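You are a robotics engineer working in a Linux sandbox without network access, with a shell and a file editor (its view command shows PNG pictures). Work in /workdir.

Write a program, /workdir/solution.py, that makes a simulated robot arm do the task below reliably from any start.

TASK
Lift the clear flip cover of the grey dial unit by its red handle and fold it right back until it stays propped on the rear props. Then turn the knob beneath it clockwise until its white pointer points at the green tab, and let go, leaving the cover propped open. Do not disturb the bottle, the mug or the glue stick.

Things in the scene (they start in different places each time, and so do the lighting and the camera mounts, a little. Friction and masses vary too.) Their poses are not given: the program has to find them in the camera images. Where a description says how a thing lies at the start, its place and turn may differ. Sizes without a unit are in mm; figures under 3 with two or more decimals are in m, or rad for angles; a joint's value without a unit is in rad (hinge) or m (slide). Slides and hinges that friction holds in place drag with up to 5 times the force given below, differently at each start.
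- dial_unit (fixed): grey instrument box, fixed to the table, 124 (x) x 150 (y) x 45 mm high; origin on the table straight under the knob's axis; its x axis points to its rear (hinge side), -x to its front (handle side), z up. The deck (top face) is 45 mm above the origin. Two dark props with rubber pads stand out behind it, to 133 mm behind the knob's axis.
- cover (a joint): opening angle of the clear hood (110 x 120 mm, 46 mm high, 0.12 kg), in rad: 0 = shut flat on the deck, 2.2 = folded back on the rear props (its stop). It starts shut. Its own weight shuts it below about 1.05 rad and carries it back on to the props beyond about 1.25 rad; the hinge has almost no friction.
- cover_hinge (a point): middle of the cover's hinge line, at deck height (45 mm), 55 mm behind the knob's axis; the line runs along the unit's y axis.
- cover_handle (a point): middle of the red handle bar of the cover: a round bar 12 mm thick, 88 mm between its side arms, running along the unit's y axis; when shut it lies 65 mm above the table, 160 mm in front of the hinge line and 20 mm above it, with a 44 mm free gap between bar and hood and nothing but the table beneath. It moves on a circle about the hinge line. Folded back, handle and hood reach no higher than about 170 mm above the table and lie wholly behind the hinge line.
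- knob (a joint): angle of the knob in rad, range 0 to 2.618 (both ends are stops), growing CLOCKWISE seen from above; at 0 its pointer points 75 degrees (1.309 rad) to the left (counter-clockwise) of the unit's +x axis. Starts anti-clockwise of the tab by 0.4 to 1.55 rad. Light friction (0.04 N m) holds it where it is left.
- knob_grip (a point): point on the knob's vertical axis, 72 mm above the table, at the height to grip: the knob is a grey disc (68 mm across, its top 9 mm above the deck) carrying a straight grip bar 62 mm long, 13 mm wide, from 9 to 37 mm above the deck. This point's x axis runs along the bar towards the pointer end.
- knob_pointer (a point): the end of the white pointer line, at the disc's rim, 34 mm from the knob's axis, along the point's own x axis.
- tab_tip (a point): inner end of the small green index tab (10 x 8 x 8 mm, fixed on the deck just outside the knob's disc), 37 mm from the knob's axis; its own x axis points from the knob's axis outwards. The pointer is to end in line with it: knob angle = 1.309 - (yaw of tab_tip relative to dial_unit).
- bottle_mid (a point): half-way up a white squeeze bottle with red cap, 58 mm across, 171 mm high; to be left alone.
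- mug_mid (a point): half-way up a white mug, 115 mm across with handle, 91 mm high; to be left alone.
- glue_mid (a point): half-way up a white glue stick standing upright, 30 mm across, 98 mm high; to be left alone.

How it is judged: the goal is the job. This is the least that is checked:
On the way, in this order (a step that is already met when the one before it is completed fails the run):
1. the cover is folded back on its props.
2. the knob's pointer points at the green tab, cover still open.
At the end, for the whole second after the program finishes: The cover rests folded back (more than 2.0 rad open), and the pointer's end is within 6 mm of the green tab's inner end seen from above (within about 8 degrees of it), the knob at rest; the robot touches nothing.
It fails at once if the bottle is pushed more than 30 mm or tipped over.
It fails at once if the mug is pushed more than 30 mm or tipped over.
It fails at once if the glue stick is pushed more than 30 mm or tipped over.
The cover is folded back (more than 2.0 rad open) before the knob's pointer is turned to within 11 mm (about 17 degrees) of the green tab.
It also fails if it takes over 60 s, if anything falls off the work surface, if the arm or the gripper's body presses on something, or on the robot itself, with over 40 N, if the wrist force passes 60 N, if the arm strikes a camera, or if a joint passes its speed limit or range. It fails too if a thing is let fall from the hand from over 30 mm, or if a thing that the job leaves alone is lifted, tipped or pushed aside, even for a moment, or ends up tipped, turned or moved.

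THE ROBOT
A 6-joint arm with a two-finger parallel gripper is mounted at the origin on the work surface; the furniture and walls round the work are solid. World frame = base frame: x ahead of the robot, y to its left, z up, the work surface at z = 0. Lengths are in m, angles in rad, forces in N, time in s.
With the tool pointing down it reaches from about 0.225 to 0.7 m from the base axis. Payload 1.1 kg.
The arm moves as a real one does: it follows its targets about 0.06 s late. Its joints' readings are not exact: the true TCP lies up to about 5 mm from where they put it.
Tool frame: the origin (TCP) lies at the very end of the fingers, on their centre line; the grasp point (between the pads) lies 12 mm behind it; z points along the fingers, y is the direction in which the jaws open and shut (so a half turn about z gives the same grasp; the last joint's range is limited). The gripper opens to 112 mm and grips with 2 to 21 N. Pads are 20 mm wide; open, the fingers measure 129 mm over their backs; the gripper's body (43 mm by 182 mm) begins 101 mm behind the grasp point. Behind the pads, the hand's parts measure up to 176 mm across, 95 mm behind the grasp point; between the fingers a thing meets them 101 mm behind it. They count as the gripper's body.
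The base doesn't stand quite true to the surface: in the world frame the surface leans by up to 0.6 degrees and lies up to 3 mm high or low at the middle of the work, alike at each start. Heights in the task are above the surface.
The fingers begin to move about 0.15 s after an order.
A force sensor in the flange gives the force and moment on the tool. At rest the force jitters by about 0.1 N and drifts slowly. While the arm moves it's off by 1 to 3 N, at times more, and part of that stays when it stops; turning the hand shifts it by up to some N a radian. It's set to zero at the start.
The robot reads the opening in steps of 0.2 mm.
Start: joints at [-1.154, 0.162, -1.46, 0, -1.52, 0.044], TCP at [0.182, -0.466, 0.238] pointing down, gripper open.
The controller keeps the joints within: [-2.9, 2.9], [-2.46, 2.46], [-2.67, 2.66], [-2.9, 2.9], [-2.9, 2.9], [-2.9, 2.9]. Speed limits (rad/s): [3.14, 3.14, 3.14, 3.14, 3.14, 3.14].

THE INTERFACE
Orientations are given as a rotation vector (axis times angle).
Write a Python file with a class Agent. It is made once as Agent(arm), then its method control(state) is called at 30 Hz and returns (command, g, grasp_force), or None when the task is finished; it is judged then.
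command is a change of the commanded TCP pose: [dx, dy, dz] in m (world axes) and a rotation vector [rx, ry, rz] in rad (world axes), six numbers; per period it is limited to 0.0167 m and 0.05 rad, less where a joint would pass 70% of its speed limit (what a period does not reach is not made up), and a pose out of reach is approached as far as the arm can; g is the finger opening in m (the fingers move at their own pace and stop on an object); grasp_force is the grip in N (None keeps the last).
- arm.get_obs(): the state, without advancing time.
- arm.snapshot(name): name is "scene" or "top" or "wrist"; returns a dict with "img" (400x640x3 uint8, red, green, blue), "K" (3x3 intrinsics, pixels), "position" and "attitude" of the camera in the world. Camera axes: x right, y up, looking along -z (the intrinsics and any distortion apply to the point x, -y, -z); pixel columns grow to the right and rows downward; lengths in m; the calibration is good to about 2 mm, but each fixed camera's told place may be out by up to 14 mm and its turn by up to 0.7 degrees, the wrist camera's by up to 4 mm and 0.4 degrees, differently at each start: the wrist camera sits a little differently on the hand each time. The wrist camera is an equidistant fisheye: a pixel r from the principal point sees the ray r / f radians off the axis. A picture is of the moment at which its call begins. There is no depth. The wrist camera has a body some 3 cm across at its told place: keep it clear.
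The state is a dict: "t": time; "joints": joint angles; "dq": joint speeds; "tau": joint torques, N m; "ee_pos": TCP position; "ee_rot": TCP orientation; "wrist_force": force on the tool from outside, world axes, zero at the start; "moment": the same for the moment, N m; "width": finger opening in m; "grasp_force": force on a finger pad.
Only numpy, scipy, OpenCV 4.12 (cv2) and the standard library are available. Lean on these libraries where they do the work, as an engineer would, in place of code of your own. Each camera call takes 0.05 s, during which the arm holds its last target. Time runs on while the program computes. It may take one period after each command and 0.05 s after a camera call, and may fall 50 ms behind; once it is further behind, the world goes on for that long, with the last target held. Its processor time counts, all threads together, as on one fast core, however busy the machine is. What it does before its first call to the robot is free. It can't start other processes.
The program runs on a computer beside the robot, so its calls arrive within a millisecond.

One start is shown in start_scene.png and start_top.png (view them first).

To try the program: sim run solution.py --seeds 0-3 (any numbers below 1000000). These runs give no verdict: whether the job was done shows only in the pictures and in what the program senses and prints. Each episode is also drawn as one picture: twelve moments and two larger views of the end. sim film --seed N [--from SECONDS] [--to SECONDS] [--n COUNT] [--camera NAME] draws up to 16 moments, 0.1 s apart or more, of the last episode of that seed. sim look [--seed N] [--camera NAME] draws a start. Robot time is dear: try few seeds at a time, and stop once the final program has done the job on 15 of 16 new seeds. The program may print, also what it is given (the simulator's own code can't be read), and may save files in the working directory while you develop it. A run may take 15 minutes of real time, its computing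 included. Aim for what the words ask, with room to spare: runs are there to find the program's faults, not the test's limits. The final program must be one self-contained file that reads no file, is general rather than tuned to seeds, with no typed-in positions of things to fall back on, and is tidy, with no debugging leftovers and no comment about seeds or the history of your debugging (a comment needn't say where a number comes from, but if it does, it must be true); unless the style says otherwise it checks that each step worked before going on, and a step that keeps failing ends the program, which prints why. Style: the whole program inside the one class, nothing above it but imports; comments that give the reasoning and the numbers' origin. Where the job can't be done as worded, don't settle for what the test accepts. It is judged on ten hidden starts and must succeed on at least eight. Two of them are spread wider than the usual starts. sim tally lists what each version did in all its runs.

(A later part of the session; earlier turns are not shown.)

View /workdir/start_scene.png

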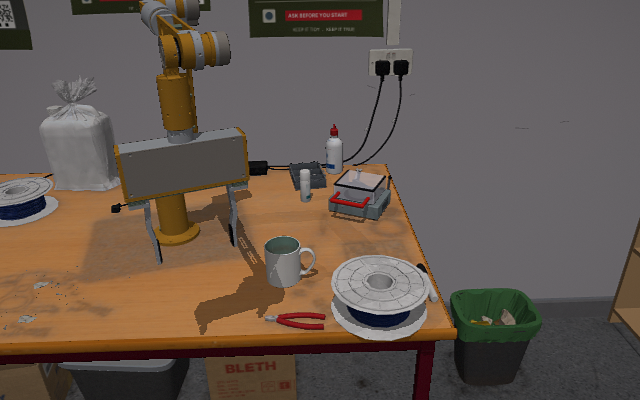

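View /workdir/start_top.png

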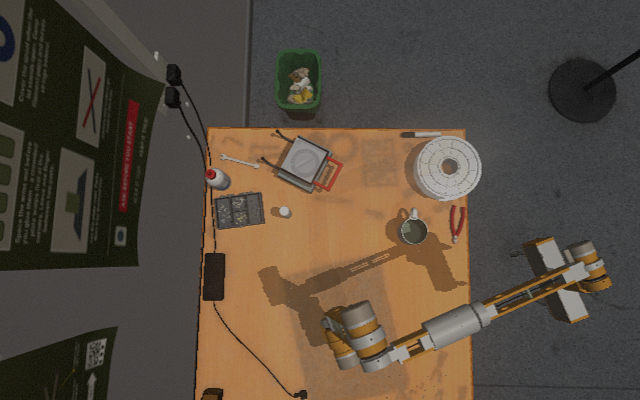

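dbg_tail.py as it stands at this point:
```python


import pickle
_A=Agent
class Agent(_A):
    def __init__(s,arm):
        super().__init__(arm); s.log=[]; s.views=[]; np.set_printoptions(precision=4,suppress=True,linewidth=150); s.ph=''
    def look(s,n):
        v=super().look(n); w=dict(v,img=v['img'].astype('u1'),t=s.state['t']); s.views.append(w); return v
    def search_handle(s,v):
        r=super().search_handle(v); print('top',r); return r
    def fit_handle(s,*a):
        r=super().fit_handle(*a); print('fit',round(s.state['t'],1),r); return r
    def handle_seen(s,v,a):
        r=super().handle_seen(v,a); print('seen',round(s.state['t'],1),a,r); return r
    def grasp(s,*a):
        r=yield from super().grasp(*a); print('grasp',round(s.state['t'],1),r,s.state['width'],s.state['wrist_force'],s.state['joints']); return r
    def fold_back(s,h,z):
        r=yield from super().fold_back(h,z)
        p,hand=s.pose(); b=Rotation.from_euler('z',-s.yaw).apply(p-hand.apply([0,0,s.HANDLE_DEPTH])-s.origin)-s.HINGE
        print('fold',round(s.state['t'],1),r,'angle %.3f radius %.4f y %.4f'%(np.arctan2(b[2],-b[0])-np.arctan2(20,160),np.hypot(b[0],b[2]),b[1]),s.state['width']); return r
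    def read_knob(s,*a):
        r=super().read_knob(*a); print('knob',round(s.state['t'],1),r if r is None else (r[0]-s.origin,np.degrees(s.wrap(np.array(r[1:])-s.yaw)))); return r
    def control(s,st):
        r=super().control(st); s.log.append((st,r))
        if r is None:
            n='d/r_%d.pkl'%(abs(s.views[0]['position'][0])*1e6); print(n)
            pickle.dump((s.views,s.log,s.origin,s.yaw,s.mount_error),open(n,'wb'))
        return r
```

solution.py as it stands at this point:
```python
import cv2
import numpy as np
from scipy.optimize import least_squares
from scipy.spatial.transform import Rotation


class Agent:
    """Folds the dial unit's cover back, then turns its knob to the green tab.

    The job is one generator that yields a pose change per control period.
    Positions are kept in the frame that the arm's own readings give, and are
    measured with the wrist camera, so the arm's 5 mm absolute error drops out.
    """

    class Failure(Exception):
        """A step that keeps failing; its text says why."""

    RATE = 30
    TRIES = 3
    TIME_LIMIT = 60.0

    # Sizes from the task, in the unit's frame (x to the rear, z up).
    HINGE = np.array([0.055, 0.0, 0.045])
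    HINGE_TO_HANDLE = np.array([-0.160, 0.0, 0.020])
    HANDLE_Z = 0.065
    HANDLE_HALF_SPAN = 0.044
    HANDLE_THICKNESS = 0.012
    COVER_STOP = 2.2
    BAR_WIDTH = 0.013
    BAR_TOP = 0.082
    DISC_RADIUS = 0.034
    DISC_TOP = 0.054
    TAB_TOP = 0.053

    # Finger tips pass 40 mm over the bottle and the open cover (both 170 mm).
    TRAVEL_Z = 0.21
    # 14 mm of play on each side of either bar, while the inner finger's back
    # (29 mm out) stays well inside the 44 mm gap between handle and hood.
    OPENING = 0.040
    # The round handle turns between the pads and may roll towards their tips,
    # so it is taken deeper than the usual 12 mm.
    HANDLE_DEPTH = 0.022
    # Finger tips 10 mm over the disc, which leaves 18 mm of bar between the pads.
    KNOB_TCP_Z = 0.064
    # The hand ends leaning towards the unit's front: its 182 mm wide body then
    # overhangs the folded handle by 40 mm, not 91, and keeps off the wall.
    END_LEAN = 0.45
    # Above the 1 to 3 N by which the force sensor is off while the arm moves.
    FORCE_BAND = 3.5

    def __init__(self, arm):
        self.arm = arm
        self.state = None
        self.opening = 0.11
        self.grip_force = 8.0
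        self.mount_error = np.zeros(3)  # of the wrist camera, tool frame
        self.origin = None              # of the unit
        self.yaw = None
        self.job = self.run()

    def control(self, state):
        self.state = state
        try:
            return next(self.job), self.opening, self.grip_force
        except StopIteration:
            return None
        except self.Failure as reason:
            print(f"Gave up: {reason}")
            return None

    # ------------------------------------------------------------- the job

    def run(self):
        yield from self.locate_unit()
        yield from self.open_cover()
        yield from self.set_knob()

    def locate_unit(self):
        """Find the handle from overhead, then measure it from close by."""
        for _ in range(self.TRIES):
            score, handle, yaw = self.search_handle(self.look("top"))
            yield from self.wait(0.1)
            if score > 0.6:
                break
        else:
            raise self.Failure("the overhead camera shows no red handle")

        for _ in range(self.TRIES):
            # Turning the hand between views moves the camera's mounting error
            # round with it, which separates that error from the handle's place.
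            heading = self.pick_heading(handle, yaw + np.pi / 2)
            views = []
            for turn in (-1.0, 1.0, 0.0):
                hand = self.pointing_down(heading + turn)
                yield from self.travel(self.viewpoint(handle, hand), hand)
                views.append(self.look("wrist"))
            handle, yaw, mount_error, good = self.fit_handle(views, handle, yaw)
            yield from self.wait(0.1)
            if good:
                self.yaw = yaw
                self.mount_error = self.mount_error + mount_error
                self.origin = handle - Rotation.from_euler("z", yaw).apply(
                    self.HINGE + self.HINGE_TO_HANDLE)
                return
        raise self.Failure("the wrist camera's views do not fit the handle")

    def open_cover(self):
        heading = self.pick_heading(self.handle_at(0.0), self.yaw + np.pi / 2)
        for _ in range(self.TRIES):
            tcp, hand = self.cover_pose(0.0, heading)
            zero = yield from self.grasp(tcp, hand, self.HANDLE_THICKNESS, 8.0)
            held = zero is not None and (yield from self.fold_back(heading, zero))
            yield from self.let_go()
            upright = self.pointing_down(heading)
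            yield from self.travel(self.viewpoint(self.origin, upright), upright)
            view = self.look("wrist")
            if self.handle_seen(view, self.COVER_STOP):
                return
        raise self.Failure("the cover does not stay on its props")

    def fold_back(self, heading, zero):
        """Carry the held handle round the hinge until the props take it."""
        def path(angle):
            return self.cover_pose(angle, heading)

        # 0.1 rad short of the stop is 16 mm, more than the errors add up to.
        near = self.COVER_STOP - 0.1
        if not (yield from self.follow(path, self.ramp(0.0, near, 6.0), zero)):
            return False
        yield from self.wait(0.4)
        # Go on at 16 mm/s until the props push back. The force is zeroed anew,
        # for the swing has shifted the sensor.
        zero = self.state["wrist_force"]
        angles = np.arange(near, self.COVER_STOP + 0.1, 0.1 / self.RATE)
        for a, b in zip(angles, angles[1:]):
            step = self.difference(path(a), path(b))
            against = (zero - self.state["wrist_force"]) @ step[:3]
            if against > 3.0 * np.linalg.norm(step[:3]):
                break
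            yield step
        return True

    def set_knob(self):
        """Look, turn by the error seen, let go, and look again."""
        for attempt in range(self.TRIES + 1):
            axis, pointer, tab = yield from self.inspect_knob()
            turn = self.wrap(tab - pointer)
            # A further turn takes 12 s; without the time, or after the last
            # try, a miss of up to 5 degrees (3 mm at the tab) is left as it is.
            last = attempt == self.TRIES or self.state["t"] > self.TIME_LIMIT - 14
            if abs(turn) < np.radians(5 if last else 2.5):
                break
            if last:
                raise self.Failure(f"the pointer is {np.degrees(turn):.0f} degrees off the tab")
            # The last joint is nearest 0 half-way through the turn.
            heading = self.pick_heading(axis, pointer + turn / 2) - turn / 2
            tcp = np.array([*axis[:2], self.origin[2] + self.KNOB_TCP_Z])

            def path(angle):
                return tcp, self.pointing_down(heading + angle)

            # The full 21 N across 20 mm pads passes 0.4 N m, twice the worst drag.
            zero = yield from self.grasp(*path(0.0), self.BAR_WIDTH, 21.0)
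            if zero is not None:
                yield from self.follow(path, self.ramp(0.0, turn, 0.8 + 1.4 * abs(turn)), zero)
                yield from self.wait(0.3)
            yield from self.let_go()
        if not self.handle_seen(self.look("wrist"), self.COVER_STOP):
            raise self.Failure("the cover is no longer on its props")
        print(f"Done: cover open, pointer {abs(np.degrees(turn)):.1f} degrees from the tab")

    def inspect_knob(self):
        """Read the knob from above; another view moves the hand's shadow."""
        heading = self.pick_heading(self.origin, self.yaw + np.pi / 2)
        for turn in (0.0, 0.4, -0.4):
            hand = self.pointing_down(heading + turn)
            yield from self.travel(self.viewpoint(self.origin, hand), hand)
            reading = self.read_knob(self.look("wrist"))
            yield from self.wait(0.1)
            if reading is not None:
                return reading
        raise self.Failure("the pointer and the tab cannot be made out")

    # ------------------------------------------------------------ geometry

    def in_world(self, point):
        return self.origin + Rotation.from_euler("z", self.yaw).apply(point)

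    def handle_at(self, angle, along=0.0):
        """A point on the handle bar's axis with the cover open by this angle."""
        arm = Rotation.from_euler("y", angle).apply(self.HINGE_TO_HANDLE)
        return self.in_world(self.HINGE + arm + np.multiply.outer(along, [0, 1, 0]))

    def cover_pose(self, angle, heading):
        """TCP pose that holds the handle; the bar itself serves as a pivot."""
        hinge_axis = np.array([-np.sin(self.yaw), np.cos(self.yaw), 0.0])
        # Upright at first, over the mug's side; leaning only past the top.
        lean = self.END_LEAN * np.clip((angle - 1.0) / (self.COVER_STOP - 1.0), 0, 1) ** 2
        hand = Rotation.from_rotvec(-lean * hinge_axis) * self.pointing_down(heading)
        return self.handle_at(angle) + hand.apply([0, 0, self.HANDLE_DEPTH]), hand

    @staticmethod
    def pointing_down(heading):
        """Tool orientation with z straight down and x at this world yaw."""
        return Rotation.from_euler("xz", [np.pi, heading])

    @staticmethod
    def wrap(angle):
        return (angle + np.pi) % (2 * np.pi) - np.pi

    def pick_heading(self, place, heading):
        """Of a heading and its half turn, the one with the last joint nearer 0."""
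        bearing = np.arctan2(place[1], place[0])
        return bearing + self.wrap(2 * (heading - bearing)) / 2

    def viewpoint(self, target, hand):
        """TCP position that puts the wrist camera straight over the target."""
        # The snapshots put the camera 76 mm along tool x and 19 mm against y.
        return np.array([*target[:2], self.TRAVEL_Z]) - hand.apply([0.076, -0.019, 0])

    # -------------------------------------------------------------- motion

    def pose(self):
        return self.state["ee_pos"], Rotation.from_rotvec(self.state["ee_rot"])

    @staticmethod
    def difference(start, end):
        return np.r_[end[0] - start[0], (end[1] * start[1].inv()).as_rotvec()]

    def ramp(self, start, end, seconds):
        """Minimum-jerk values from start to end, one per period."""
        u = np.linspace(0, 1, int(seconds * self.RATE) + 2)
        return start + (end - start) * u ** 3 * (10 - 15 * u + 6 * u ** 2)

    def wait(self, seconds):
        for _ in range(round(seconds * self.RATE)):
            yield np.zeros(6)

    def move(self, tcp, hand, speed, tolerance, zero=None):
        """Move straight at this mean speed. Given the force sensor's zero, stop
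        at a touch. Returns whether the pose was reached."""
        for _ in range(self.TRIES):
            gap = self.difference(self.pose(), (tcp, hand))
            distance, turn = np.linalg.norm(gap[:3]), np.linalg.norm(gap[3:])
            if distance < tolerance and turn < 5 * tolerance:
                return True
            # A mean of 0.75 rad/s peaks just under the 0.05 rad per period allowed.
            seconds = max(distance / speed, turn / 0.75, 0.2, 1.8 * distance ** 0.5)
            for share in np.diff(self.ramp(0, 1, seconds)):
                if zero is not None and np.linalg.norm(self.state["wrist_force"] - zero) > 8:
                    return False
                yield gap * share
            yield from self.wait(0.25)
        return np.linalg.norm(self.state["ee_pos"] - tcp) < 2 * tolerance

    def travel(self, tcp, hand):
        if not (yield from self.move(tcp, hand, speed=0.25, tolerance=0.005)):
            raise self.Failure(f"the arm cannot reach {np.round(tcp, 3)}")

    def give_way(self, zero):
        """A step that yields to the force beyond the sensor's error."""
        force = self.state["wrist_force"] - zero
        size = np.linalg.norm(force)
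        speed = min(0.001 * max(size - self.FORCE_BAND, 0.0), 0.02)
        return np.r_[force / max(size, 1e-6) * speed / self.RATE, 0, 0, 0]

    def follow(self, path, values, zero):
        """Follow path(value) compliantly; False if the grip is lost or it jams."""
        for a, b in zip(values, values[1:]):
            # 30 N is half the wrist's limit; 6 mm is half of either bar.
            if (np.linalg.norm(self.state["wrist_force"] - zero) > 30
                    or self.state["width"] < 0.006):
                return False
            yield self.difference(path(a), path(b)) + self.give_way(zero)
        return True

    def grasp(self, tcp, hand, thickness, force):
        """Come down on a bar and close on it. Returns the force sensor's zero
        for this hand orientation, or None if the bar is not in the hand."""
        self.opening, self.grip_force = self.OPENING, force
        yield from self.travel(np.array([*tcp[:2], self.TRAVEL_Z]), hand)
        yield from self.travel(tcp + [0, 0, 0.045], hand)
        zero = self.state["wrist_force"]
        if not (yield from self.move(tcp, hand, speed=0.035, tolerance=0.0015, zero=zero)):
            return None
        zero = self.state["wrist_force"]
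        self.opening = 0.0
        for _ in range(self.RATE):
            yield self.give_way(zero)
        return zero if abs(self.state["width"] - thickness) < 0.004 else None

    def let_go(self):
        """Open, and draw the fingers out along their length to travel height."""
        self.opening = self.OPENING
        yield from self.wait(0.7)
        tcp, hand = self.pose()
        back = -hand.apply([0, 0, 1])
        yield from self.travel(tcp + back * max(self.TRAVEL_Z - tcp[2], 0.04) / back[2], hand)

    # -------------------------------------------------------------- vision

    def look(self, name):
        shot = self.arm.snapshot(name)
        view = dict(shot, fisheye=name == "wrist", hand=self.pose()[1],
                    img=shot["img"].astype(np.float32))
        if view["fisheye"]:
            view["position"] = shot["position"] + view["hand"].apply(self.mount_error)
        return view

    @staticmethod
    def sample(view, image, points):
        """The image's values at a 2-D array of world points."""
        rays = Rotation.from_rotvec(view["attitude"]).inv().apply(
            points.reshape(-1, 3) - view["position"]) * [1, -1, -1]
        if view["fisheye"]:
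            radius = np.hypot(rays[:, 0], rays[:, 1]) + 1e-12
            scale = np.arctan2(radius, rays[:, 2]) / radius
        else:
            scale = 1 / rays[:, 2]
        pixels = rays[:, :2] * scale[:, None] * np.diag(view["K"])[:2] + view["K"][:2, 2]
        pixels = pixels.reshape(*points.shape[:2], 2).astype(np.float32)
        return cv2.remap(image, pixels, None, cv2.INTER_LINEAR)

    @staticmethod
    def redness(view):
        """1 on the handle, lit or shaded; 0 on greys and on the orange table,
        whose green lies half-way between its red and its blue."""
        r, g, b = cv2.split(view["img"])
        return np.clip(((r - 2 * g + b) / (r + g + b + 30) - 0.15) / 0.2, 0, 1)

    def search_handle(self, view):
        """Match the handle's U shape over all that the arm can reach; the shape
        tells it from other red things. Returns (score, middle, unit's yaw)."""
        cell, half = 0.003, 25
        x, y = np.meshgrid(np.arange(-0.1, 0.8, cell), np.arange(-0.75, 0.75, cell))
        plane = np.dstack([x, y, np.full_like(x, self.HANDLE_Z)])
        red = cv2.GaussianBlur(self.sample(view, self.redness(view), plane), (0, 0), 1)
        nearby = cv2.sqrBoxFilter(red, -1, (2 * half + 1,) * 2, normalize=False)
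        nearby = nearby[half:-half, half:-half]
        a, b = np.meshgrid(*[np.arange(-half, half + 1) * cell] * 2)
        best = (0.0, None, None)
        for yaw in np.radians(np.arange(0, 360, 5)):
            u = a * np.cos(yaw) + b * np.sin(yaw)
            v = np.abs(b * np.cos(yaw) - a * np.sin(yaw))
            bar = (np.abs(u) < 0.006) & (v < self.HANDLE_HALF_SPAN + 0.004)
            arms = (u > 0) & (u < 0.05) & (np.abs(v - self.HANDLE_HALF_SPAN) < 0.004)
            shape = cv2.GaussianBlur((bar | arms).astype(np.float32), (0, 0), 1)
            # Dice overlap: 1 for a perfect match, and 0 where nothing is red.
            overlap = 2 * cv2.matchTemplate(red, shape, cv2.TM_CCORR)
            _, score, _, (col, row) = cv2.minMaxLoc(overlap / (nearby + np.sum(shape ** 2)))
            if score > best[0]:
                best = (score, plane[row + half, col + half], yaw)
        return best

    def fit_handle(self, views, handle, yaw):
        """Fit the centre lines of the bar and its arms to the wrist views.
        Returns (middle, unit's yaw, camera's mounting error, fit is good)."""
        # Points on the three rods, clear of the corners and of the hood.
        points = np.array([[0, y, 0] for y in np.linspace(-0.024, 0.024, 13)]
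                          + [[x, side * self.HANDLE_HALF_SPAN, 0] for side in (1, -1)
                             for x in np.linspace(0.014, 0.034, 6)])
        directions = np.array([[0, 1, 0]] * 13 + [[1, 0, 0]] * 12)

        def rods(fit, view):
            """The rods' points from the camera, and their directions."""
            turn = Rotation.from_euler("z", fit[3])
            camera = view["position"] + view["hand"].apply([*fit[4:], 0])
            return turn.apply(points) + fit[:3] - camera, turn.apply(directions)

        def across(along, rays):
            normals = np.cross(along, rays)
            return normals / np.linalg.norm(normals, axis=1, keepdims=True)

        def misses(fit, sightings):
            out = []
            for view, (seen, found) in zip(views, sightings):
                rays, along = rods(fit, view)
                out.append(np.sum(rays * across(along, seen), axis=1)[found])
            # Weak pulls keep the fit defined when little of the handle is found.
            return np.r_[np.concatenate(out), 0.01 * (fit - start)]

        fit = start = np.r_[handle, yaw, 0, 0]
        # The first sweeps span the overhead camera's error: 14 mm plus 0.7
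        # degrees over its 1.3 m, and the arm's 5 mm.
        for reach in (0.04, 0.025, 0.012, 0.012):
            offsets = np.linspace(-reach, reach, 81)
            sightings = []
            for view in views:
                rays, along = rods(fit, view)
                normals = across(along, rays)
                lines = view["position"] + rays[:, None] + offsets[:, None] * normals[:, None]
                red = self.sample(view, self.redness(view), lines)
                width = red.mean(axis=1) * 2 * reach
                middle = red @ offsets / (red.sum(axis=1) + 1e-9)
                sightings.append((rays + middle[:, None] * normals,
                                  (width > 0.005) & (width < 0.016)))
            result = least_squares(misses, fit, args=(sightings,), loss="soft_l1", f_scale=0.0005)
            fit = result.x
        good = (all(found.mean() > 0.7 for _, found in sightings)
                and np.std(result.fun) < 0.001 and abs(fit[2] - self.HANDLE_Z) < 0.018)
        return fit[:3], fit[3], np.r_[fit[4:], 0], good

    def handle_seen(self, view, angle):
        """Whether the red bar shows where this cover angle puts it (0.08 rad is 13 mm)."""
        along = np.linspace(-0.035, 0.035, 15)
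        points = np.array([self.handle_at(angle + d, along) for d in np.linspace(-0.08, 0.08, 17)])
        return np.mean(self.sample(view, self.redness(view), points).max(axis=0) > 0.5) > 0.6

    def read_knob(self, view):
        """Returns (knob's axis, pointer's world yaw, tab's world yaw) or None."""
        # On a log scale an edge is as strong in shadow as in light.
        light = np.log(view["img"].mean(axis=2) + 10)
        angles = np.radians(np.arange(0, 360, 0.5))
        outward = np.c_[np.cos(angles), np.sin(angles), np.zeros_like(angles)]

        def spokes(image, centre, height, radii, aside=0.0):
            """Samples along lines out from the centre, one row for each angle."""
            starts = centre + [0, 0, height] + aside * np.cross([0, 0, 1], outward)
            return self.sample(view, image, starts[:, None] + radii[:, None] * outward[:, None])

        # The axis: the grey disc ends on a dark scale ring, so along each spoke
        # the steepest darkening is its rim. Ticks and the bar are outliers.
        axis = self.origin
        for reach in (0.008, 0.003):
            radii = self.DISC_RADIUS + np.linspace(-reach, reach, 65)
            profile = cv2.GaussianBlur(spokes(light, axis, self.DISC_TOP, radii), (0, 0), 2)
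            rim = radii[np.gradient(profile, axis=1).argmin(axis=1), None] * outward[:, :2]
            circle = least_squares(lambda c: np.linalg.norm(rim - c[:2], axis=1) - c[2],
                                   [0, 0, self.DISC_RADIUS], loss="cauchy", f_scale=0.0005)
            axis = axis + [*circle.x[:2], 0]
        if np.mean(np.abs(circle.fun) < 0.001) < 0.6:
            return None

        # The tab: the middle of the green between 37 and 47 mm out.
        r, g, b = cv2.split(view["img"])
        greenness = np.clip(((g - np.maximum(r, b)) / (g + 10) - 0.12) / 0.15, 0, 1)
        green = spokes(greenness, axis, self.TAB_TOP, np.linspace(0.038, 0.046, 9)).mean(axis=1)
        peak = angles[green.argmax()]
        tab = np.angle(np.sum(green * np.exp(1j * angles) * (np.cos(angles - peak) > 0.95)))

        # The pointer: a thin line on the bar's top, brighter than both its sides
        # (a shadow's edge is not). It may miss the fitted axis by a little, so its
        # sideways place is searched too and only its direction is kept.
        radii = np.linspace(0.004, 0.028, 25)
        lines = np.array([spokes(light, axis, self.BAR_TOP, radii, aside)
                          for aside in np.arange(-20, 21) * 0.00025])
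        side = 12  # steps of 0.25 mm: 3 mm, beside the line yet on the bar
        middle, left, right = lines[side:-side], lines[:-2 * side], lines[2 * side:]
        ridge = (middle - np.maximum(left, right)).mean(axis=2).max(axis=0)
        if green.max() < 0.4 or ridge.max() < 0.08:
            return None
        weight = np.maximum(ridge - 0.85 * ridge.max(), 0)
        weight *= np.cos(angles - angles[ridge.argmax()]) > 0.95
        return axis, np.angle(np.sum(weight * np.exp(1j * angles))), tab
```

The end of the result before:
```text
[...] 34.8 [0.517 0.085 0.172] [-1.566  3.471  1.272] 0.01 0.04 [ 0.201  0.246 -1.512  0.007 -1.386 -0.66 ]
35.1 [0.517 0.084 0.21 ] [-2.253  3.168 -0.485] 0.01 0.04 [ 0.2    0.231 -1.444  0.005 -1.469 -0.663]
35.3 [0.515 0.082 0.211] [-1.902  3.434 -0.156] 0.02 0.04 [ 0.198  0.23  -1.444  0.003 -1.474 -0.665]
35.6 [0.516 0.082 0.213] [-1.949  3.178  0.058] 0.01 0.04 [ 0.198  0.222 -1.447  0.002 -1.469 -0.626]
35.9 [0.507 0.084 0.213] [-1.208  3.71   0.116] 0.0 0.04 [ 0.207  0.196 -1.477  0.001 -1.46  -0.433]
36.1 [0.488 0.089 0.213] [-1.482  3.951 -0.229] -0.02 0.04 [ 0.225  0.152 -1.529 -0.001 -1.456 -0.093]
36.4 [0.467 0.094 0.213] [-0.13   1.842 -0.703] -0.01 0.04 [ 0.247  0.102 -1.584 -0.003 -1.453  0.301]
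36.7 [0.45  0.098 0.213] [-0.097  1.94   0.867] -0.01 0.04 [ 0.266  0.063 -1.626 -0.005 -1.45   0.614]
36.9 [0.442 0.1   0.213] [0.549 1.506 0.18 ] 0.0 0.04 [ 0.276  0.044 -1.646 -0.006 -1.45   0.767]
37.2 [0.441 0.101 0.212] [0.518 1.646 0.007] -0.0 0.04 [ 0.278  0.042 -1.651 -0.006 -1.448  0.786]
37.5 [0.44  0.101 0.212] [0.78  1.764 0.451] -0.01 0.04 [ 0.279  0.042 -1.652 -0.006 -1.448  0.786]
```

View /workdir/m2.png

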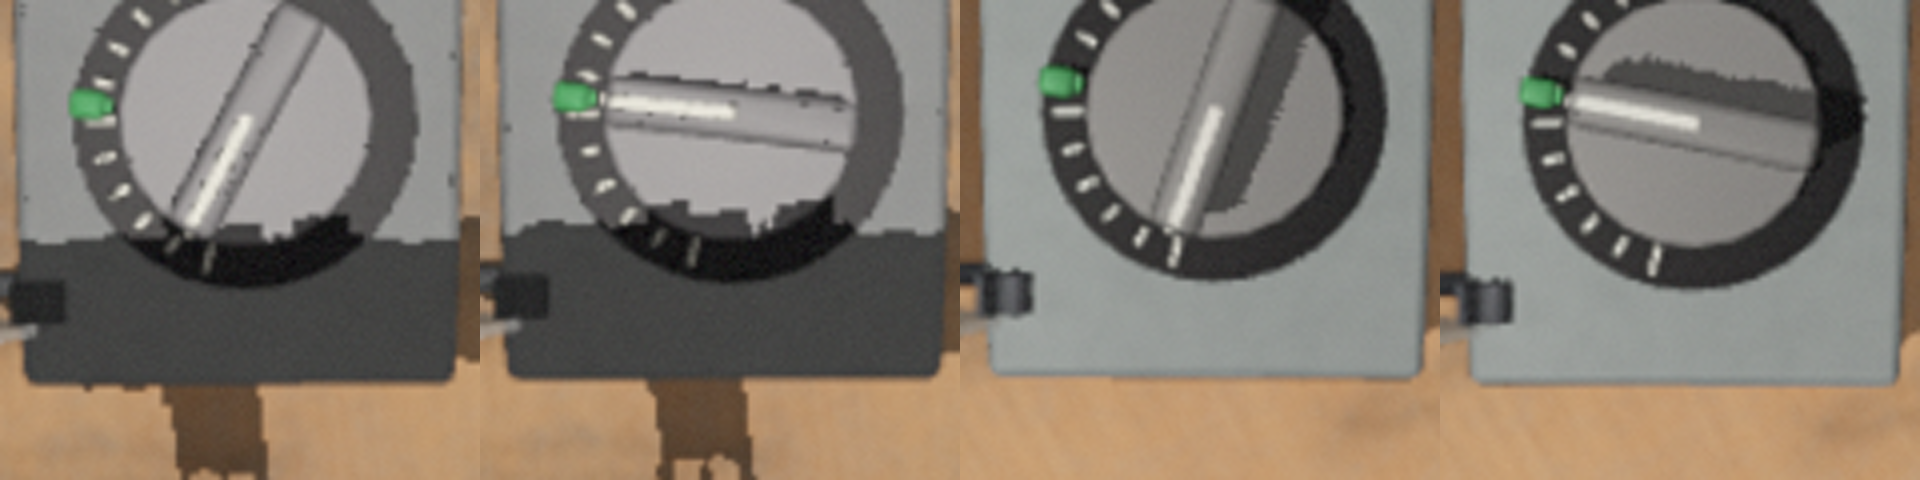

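```bash
cd /workdir; python3 - <<'E'
s=open('solution.py').read()
def rep(a,b):
    global s
    assert s.count(a)==1,a
    s=s.replace(a,b)
rep('''    # Above the 1 to 3 N by which the force sensor is off while the arm moves.
    FORCE_BAND = 3.5
''','''    # The force sensor is off by up to 3 N in motion and shifts by some N as the
    # hand turns. Smaller loads are left to the arm's own springiness.
    FORCE_BAND = 7.0
''')
rep('''            held = zero is not None and (yield from self.fold_back(heading, zero))
''','''            if zero is not None:
                yield from self.fold_back(heading, zero)
''')
rep('''            view = self.look("wrist")
            if self.handle_seen(view, self.COVER_STOP):
''','''            if self.cover_is_back(self.look("wrist")):
''')
rep('''if not self.handle_seen(self.look("wrist"), self.COVER_STOP):''','''if not self.cover_is_back(self.look("wrist")):''')
rep('''    def handle_seen(self, view, angle):
        """Whether the red bar shows where this cover angle puts it (0.08 rad is 13 mm)."""
        along = np.linspace(-0.035, 0.035, 15)
        points = np.array([self.handle_at(angle + d, along) for d in np.linspace(-0.08, 0.08, 17)])
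''','''    def cover_is_back(self, view):
        """Whether the red bar shows within 0.1 rad (16 mm) of its place at the stop."""
        along = np.linspace(-0.035, 0.035, 15)
        points = np.array([self.handle_at(self.COVER_STOP + d, along)
                           for d in np.linspace(-0.1, 0.1, 21)])
''')
rep('''6.0), zero)):
            return False
''','''6.0), zero)):
            return
''')
rep('''                break
            yield step
        return True
''','''                break
            yield step
''')
rep('''        # Go on at 16 mm/s until the props push back. The force is zeroed anew,
        # for the swing has shifted the sensor.''','''        # Go on at 16 mm/s until the props push back with 3 N, so that the cover
        # is set down and not dropped. The swing has shifted the sensor's zero.''')
rep('''            # A further turn takes 12 s; without the time, or after the last
            # try, a miss of up to 5 degrees (3 mm at the tab) is left as it is.
            last = attempt == self.TRIES or self.state["t"] > self.TIME_LIMIT - 14
''','''            # Aim for a third of the 8 degrees allowed. A correction needs up to 15 s;
            # with no time or tries left, 5 degrees (3 mm at the tab) will do.
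            last = attempt == self.TRIES or self.state["t"] > self.TIME_LIMIT - 15
''')
rep('''            # A mean of 0.75 rad/s peaks just under the 0.05 rad per period allowed.
''','''            # Turn the long way round if the short way would wind the last joint
            # past a half turn. It follows the base's swing and opposes the yaw.
            here = self.state["ee_pos"]
            swing = np.arctan2(tcp[1], tcp[0]) - np.arctan2(here[1], here[0])
            if turn > 1 and abs(self.state["joints"][5] + swing - gap[5]) > np.pi:
                gap[3:] *= 1 - 2 * np.pi / turn
                turn = 2 * np.pi - turn
            # A mean of 0.75 rad/s peaks just under the 0.05 rad per period allowed;
            # the last term keeps the acceleration under 2 m/s^2.
''')
rep('''    def travel(self, tcp, hand):
''','''    def travel(self, tcp, hand):
        """Move through free space; 0.25 m/s peaks just under the step allowed."""
''')
rep('''        """Come down on a bar and close on it.''','''        """Come down on a bar, the last 45 mm by feel, and close on it.''')
rep(''' and close on it. Returns the force sensor's zero
        for this hand orientation, or None if the bar is not in the hand."""''',''' and close on it. Returns the
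        force sensor's zero for this pose, or None if the bar is not in the hand."""''')
rep('''            if score > 0.6:''','''            if score > 0.6:  # a handle in full view scores over 0.9''')
rep('''        speed = min(0.001 *''','''        # 1 mm/s per N is slow enough to be stable with the arm's 0.06 s lag.
        speed = min(0.001 *''')
open('solution.py','w').write(s)
s=open('dbg_tail.py').read()
rep('''handle_seen(s,v,a):
        r=super().handle_seen(v,a); print('seen',round(s.state['t'],1),a,r)''','''cover_is_back(s,v):
        r=super().cover_is_back(v); print('seen',round(s.state['t'],1),r)''')
open('dbg_tail.py','w').write(s)
E
cat solution.py dbg_tail.py > dbg.py; sim run dbg.py --seeds 9-10; sim run dbg.py --seeds 1
```

```text
seed 9: ran (22.21 s, 0.11 s of it while the program computed)
  peaks (forces smoothed over 0.04 s; joint_speed as a share of its limit): {'wrist_N': 0.77, 'joint_speed': 0.51}
  printed:
    top (0.9589395618550514, array([ 0.566, -0.117,  0.065]), np.float64(1.6580627893946132))
    fit 7.8 (array([ 0.549 , -0.1161,  0.0707]), np.float64(1.5830949929194902), array([ 0.0003, -0.0024,  0.    ]), False)
    fit 14.3 (array([ 0.549 , -0.1163,  0.0711]), np.float64(1.5828803193758838), array([ 0.0003, -0.0023,  0.    ]), False)
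    fit 20.8 (array([ 0.549 , -0.1161,  0.0709]), np.float64(1.5857980694258593), array([ 0.0002, -0.0025,  0.    ]), False)
    Gave up: the wrist camera's views do not fit the handle
    d/r_230796.pkl
seed 10: ran (33.48 s, 0.12 s of it while the program computed)
  peaks (forces smoothed over 0.04 s; joint_speed as a share of its limit): {'wrist_N': 7.99, 'joint_speed': 0.52}
  printed:
    top (0.9761975903083332, array([ 0.419, -0.156,  0.065]), np.float64(0.9599310885968813))
    fit 7.0 (array([ 0.4204, -0.1578,  0.0655]), np.float64(0.9578786136793803), array([0.0032, 0.0024, 0.    ]), np.True_)
    grasp 11.5 [-0.0024 -1.8502  0.1172] 0.010912 [-1.6457 -2.5672  1.4884] [-0.3115  0.1755 -1.9127 -0.0031 -1.0559  0.303 ]
    fold 19.0 None angle 2.199 radius 0.1605 y 0.0006 0.010912
    seen 22.0 True
    knob 22.0 (array([-0.0018,  0.0006,  0.    ]), array([67.2114, 27.2868]))
    grasp 26.5 [-0.4589 -0.8398  0.0163] 0.012848 [-0.6586 -0.9009  0.9008] [-0.1026  0.2344 -1.7883 -0.0004 -1.1203  0.906 ]
    knob 32.0 (array([-0.0018,  0.0006,  0.    ]), array([27.646 , 27.1425]))
    seen 32.1 True
    Done: cover open, pointer 0.5 degrees from the tab
    d/r_241346.pkl
seed 9 drawn, picture: /workdir/pics/film_8_9.png
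seed 10 drawn, picture: /workdir/pics/film_8_10.png
2 run
seed 1: ran (38.57 s, 0.1 s of it while the program computed)
  peaks (forces smoothed over 0.04 s; joint_speed as a share of its limit): {'wrist_N': 10.16, 'joint_speed': 0.51}
  printed:
    top (0.9838327119050816, array([0.485, 0.12 , 0.065]), np.float64(1.2217304763960306))
    fit 8.5 (array([0.4932, 0.1063, 0.0676]), np.float64(1.2577429459379614), array([0.0026, 0.0023, 0.    ]), np.True_)
    grasp 13.0 [3.1167 5.3619 0.2474] 0.011792 [1.9824 5.2987 1.6427] [ 0.2552  0.3043 -1.7476 -0.0013 -1.0909  0.5696]
    fold 20.3 None angle 2.185 radius 0.1602 y 0.0020 0.011792
    seen 22.8 True
    knob 22.8 (array([-0.0013, -0.    ,  0.    ]), array([65.4614,  6.2075]))
    grasp 30.3 [-10.2137   9.5043   0.0815] 0.012848 [-9.5543  9.4647 -0.3917] [ 0.4143  0.4205 -1.5381 -0.0007 -1.1814 -1.9825]
    knob 37.1 (array([-0.0013, -0.    ,  0.    ]), array([6.5321, 6.3355]))
    seen 37.2 True
    Done: cover open, pointer 0.2 degrees from the tab
    d/r_247379.pkl
seed 1 drawn, picture: /workdir/pics/film_9_1.png
1 run
```

```bash
cd /workdir; cat > tf.py <<'E'
import pickle,cv2,numpy as np,glob,sys
src=open('solution.py').read().replace("        good = (all","        print('  found',[round(f.mean(),2) for _,f in sightings],'std',np.std(result.fun).round(5),width[[3,9,15,21]])\n        good = (all")
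exec(src)
np.set_printoptions(precision=4,suppress=True)
for f in sorted(glob.glob('d/r_*')):
    V,log,o,y,m=pickle.load(open(f,'rb'));a=Agent(None);print(f)
    W=[dict(v,img=v['img'].astype('f4')) for v in V]
    sc,h,y=a.search_handle(W[0]);print(' ',a.fit_handle(W[1:4],h,y))
    if '230796' in f: cv2.imwrite('m.png',np.vstack([np.hstack([v['img'][:300,100:540,::-1] for v in V[1:4]]),np.hstack([np.dstack([a.redness(v)[:300,100:540]*255]*3) for v in W[1:4]])]))
E
python3 tf.py
```

View /workdir/m.png

```text
d/r_230796.pkl
  found [np.float64(0.52), np.float64(0.68), np.float64(0.96)] std 0.00015 [0.0063 0.0065 0.0052 0.0056]
  (array([ 0.549 , -0.1161,  0.0707]), np.float64(1.5830949929194902), array([ 0.0003, -0.0024,  0.    ]), False)
d/r_240647.pkl
  found [np.float64(1.0), np.float64(1.0), np.float64(1.0)] std 0.00018 [0.0106 0.0095 0.0084 0.0091]
  (array([ 0.4636, -0.0101,  0.0671]), np.float64(1.0648654584665729), array([ 0.0037, -0.0021,  0.    ]), np.True_)
d/r_241346.pkl
  found [np.float64(1.0), np.float64(1.0), np.float64(1.0)] std 0.00017 [0.0101 0.0101 0.009  0.0086]
  (array([ 0.4204, -0.1578,  0.0655]), np.float64(0.9578786136793803), array([0.0032, 0.0024, 0.    ]), np.True_)
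d/r_247379.pkl
  found [np.float64(1.0), np.float64(1.0), np.float64(1.0)] std 0.00013 [0.0068 0.0069 0.0058 0.0055]
  (array([0.4932, 0.1063, 0.0676]), np.float64(1.2577429459379614), array([0.0026, 0.0023, 0.    ]), np.True_)
d/r_254970.pkl
  found [np.float64(1.0), np.float64(1.0), np.float64(1.0)] std 0.00017 [0.0103 0.0109 0.0088 0.0089]
  (array([ 0.4942, -0.1261,  0.069 ]), np.float64(1.443792746284889), array([ 0.0012, -0.0004,  0.    ]), np.True_)
[ WARN:0@0.740] global loadsave.cpp:1063 imwrite_ Unsupported depth image for selected encoder is fallbacked to CV_8U.
```

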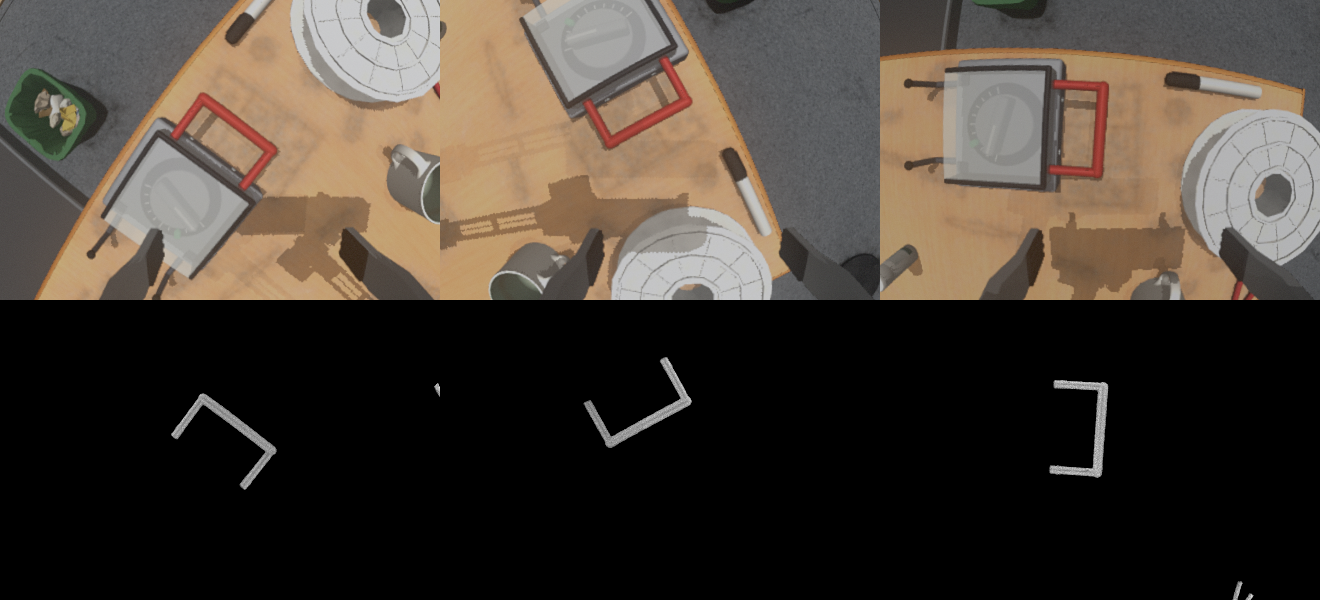

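```bash
cd /workdir; cat > tc.py <<'E'
import pickle,cv2,numpy as np,glob
from solution import Agent
np.set_printoptions(precision=2,suppress=True)
def new(im):
    r,g,b=cv2.split(im);return (r-2*g+b)/(np.ptp(im,axis=2)+0.05*(r+g+b)+10)
def old(im):
    r,g,b=cv2.split(im);return (r-2*g+b)/(r+g+b+30)
ims=[]
for f in sorted(glob.glob('d/r_*')):
    V=pickle.load(open(f,'rb'))[0]; ims.append(V[3]['img'][:300,150:450])
    if len(V)>4: ims.append(V[4]['img'][:300,100:400])
ims+=[cv2.imread(f'pics/look_{i}.png')[80:380,180:480,::-1] for i in range(1,13)]
out=[]
for im in ims:
    im=im.astype('f4');n=new(im);m=cv2.erode((n>.4).astype('u1'),np.ones((2,2)))>0
    bg=cv2.dilate((n>.4).astype('u1'),np.ones((7,7)))==0
    print(np.median(im[m],0),'old',np.percentile(old(im)[m],[10,50]),'new',np.percentile(n[m],[10,50]),'bg',np.percentile(n[bg],[50,90,99,99.9]))
    out.append(np.clip((n-.3)/.2,0,1)*255)
cv2.imwrite('m.png',np.vstack([np.hstack(out[i*7:i*7+7]) for i in range(3)]).astype('u1'))
E
python3 tc.py
```

View /workdir/m.png

```text
[149.  58.  50.] old [0.24 0.28] new [0.6  0.67] bg [0.01 0.08 0.19 0.26]
[170.  70.  61.] old [0.24 0.26] new [0.61 0.67] bg [0.   0.09 0.18 0.24]
[158.  47.  43.] old [0.29 0.38] new [0.71 0.78] bg [0.01 0.05 0.11 0.25]
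[103.  28.  26.] old [0.3  0.38] new [0.7  0.77] bg [-0.01  0.05  0.16  0.29]
[157.  47.  44.] old [0.32 0.39] new [0.72 0.79] bg [0.   0.04 0.08 0.25]
[142.  40.  38.] old [0.33 0.4 ] new [0.75 0.79] bg [0.   0.04 0.13 0.26]
[177.  70.  59.] old [0.25 0.29] new [0.62 0.68] bg [0.02 0.06 0.15 0.24]
[165.  53.  49.] old [0.32 0.36] new [0.73 0.78] bg [0.02 0.08 0.16 0.25]
[144.  43.  39.] old [0.31 0.38] new [0.69 0.78] bg [-0.01  0.03  0.12  0.29]
[142.  42.  39.] old [0.31 0.39] new [0.74 0.78] bg [-0.02  0.04  0.15  0.23]
[153.  35.  32.] old [0.33 0.48] new [0.67 0.82] bg [0.03 0.06 0.1  0.23]
[171.5  40.   37. ] old [0.32 0.47] new [0.67 0.83] bg [0.03 0.06 0.15 0.27]
[159.  38.  38.] old [0.29 0.46] new [0.66 0.83] bg [0.04 0.08 0.2  0.29]
[190.  44.  42.] old [0.32 0.47] new [0.69 0.83] bg [-0.09  0.05  0.17  0.31]
[188.  42.  40.] old [0.28 0.47] new [0.66 0.82] bg [-0.05  0.09  0.2   0.32]
[159.  51.  46.] old [0.26 0.36] new [0.62 0.75] bg [0.   0.1  0.24 0.33]
[150.  34.  34.] old [0.31 0.47] new [0.66 0.83] bg [0.01 0.07 0.2  0.31]
[196.  45.  41.] old [0.29 0.48] new [0.59 0.81] bg [-0.08  0.07  0.16  0.32]
[175.  41.  40.] old [0.33 0.46] new [0.66 0.83] bg [-0.01  0.06  0.2   0.32]
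[163.5  47.   42. ] old [0.24 0.4 ] new [0.58 0.77] bg [0.05 0.09 0.17 0.28]
[139.  33.  32.] old [0.28 0.47] new [0.65 0.82] bg [0.04 0.08 0.18 0.29]
[166.   40.   40.5] old [0.33 0.47] new [0.68 0.84] bg [0.02 0.06 0.18 0.3 ]
```

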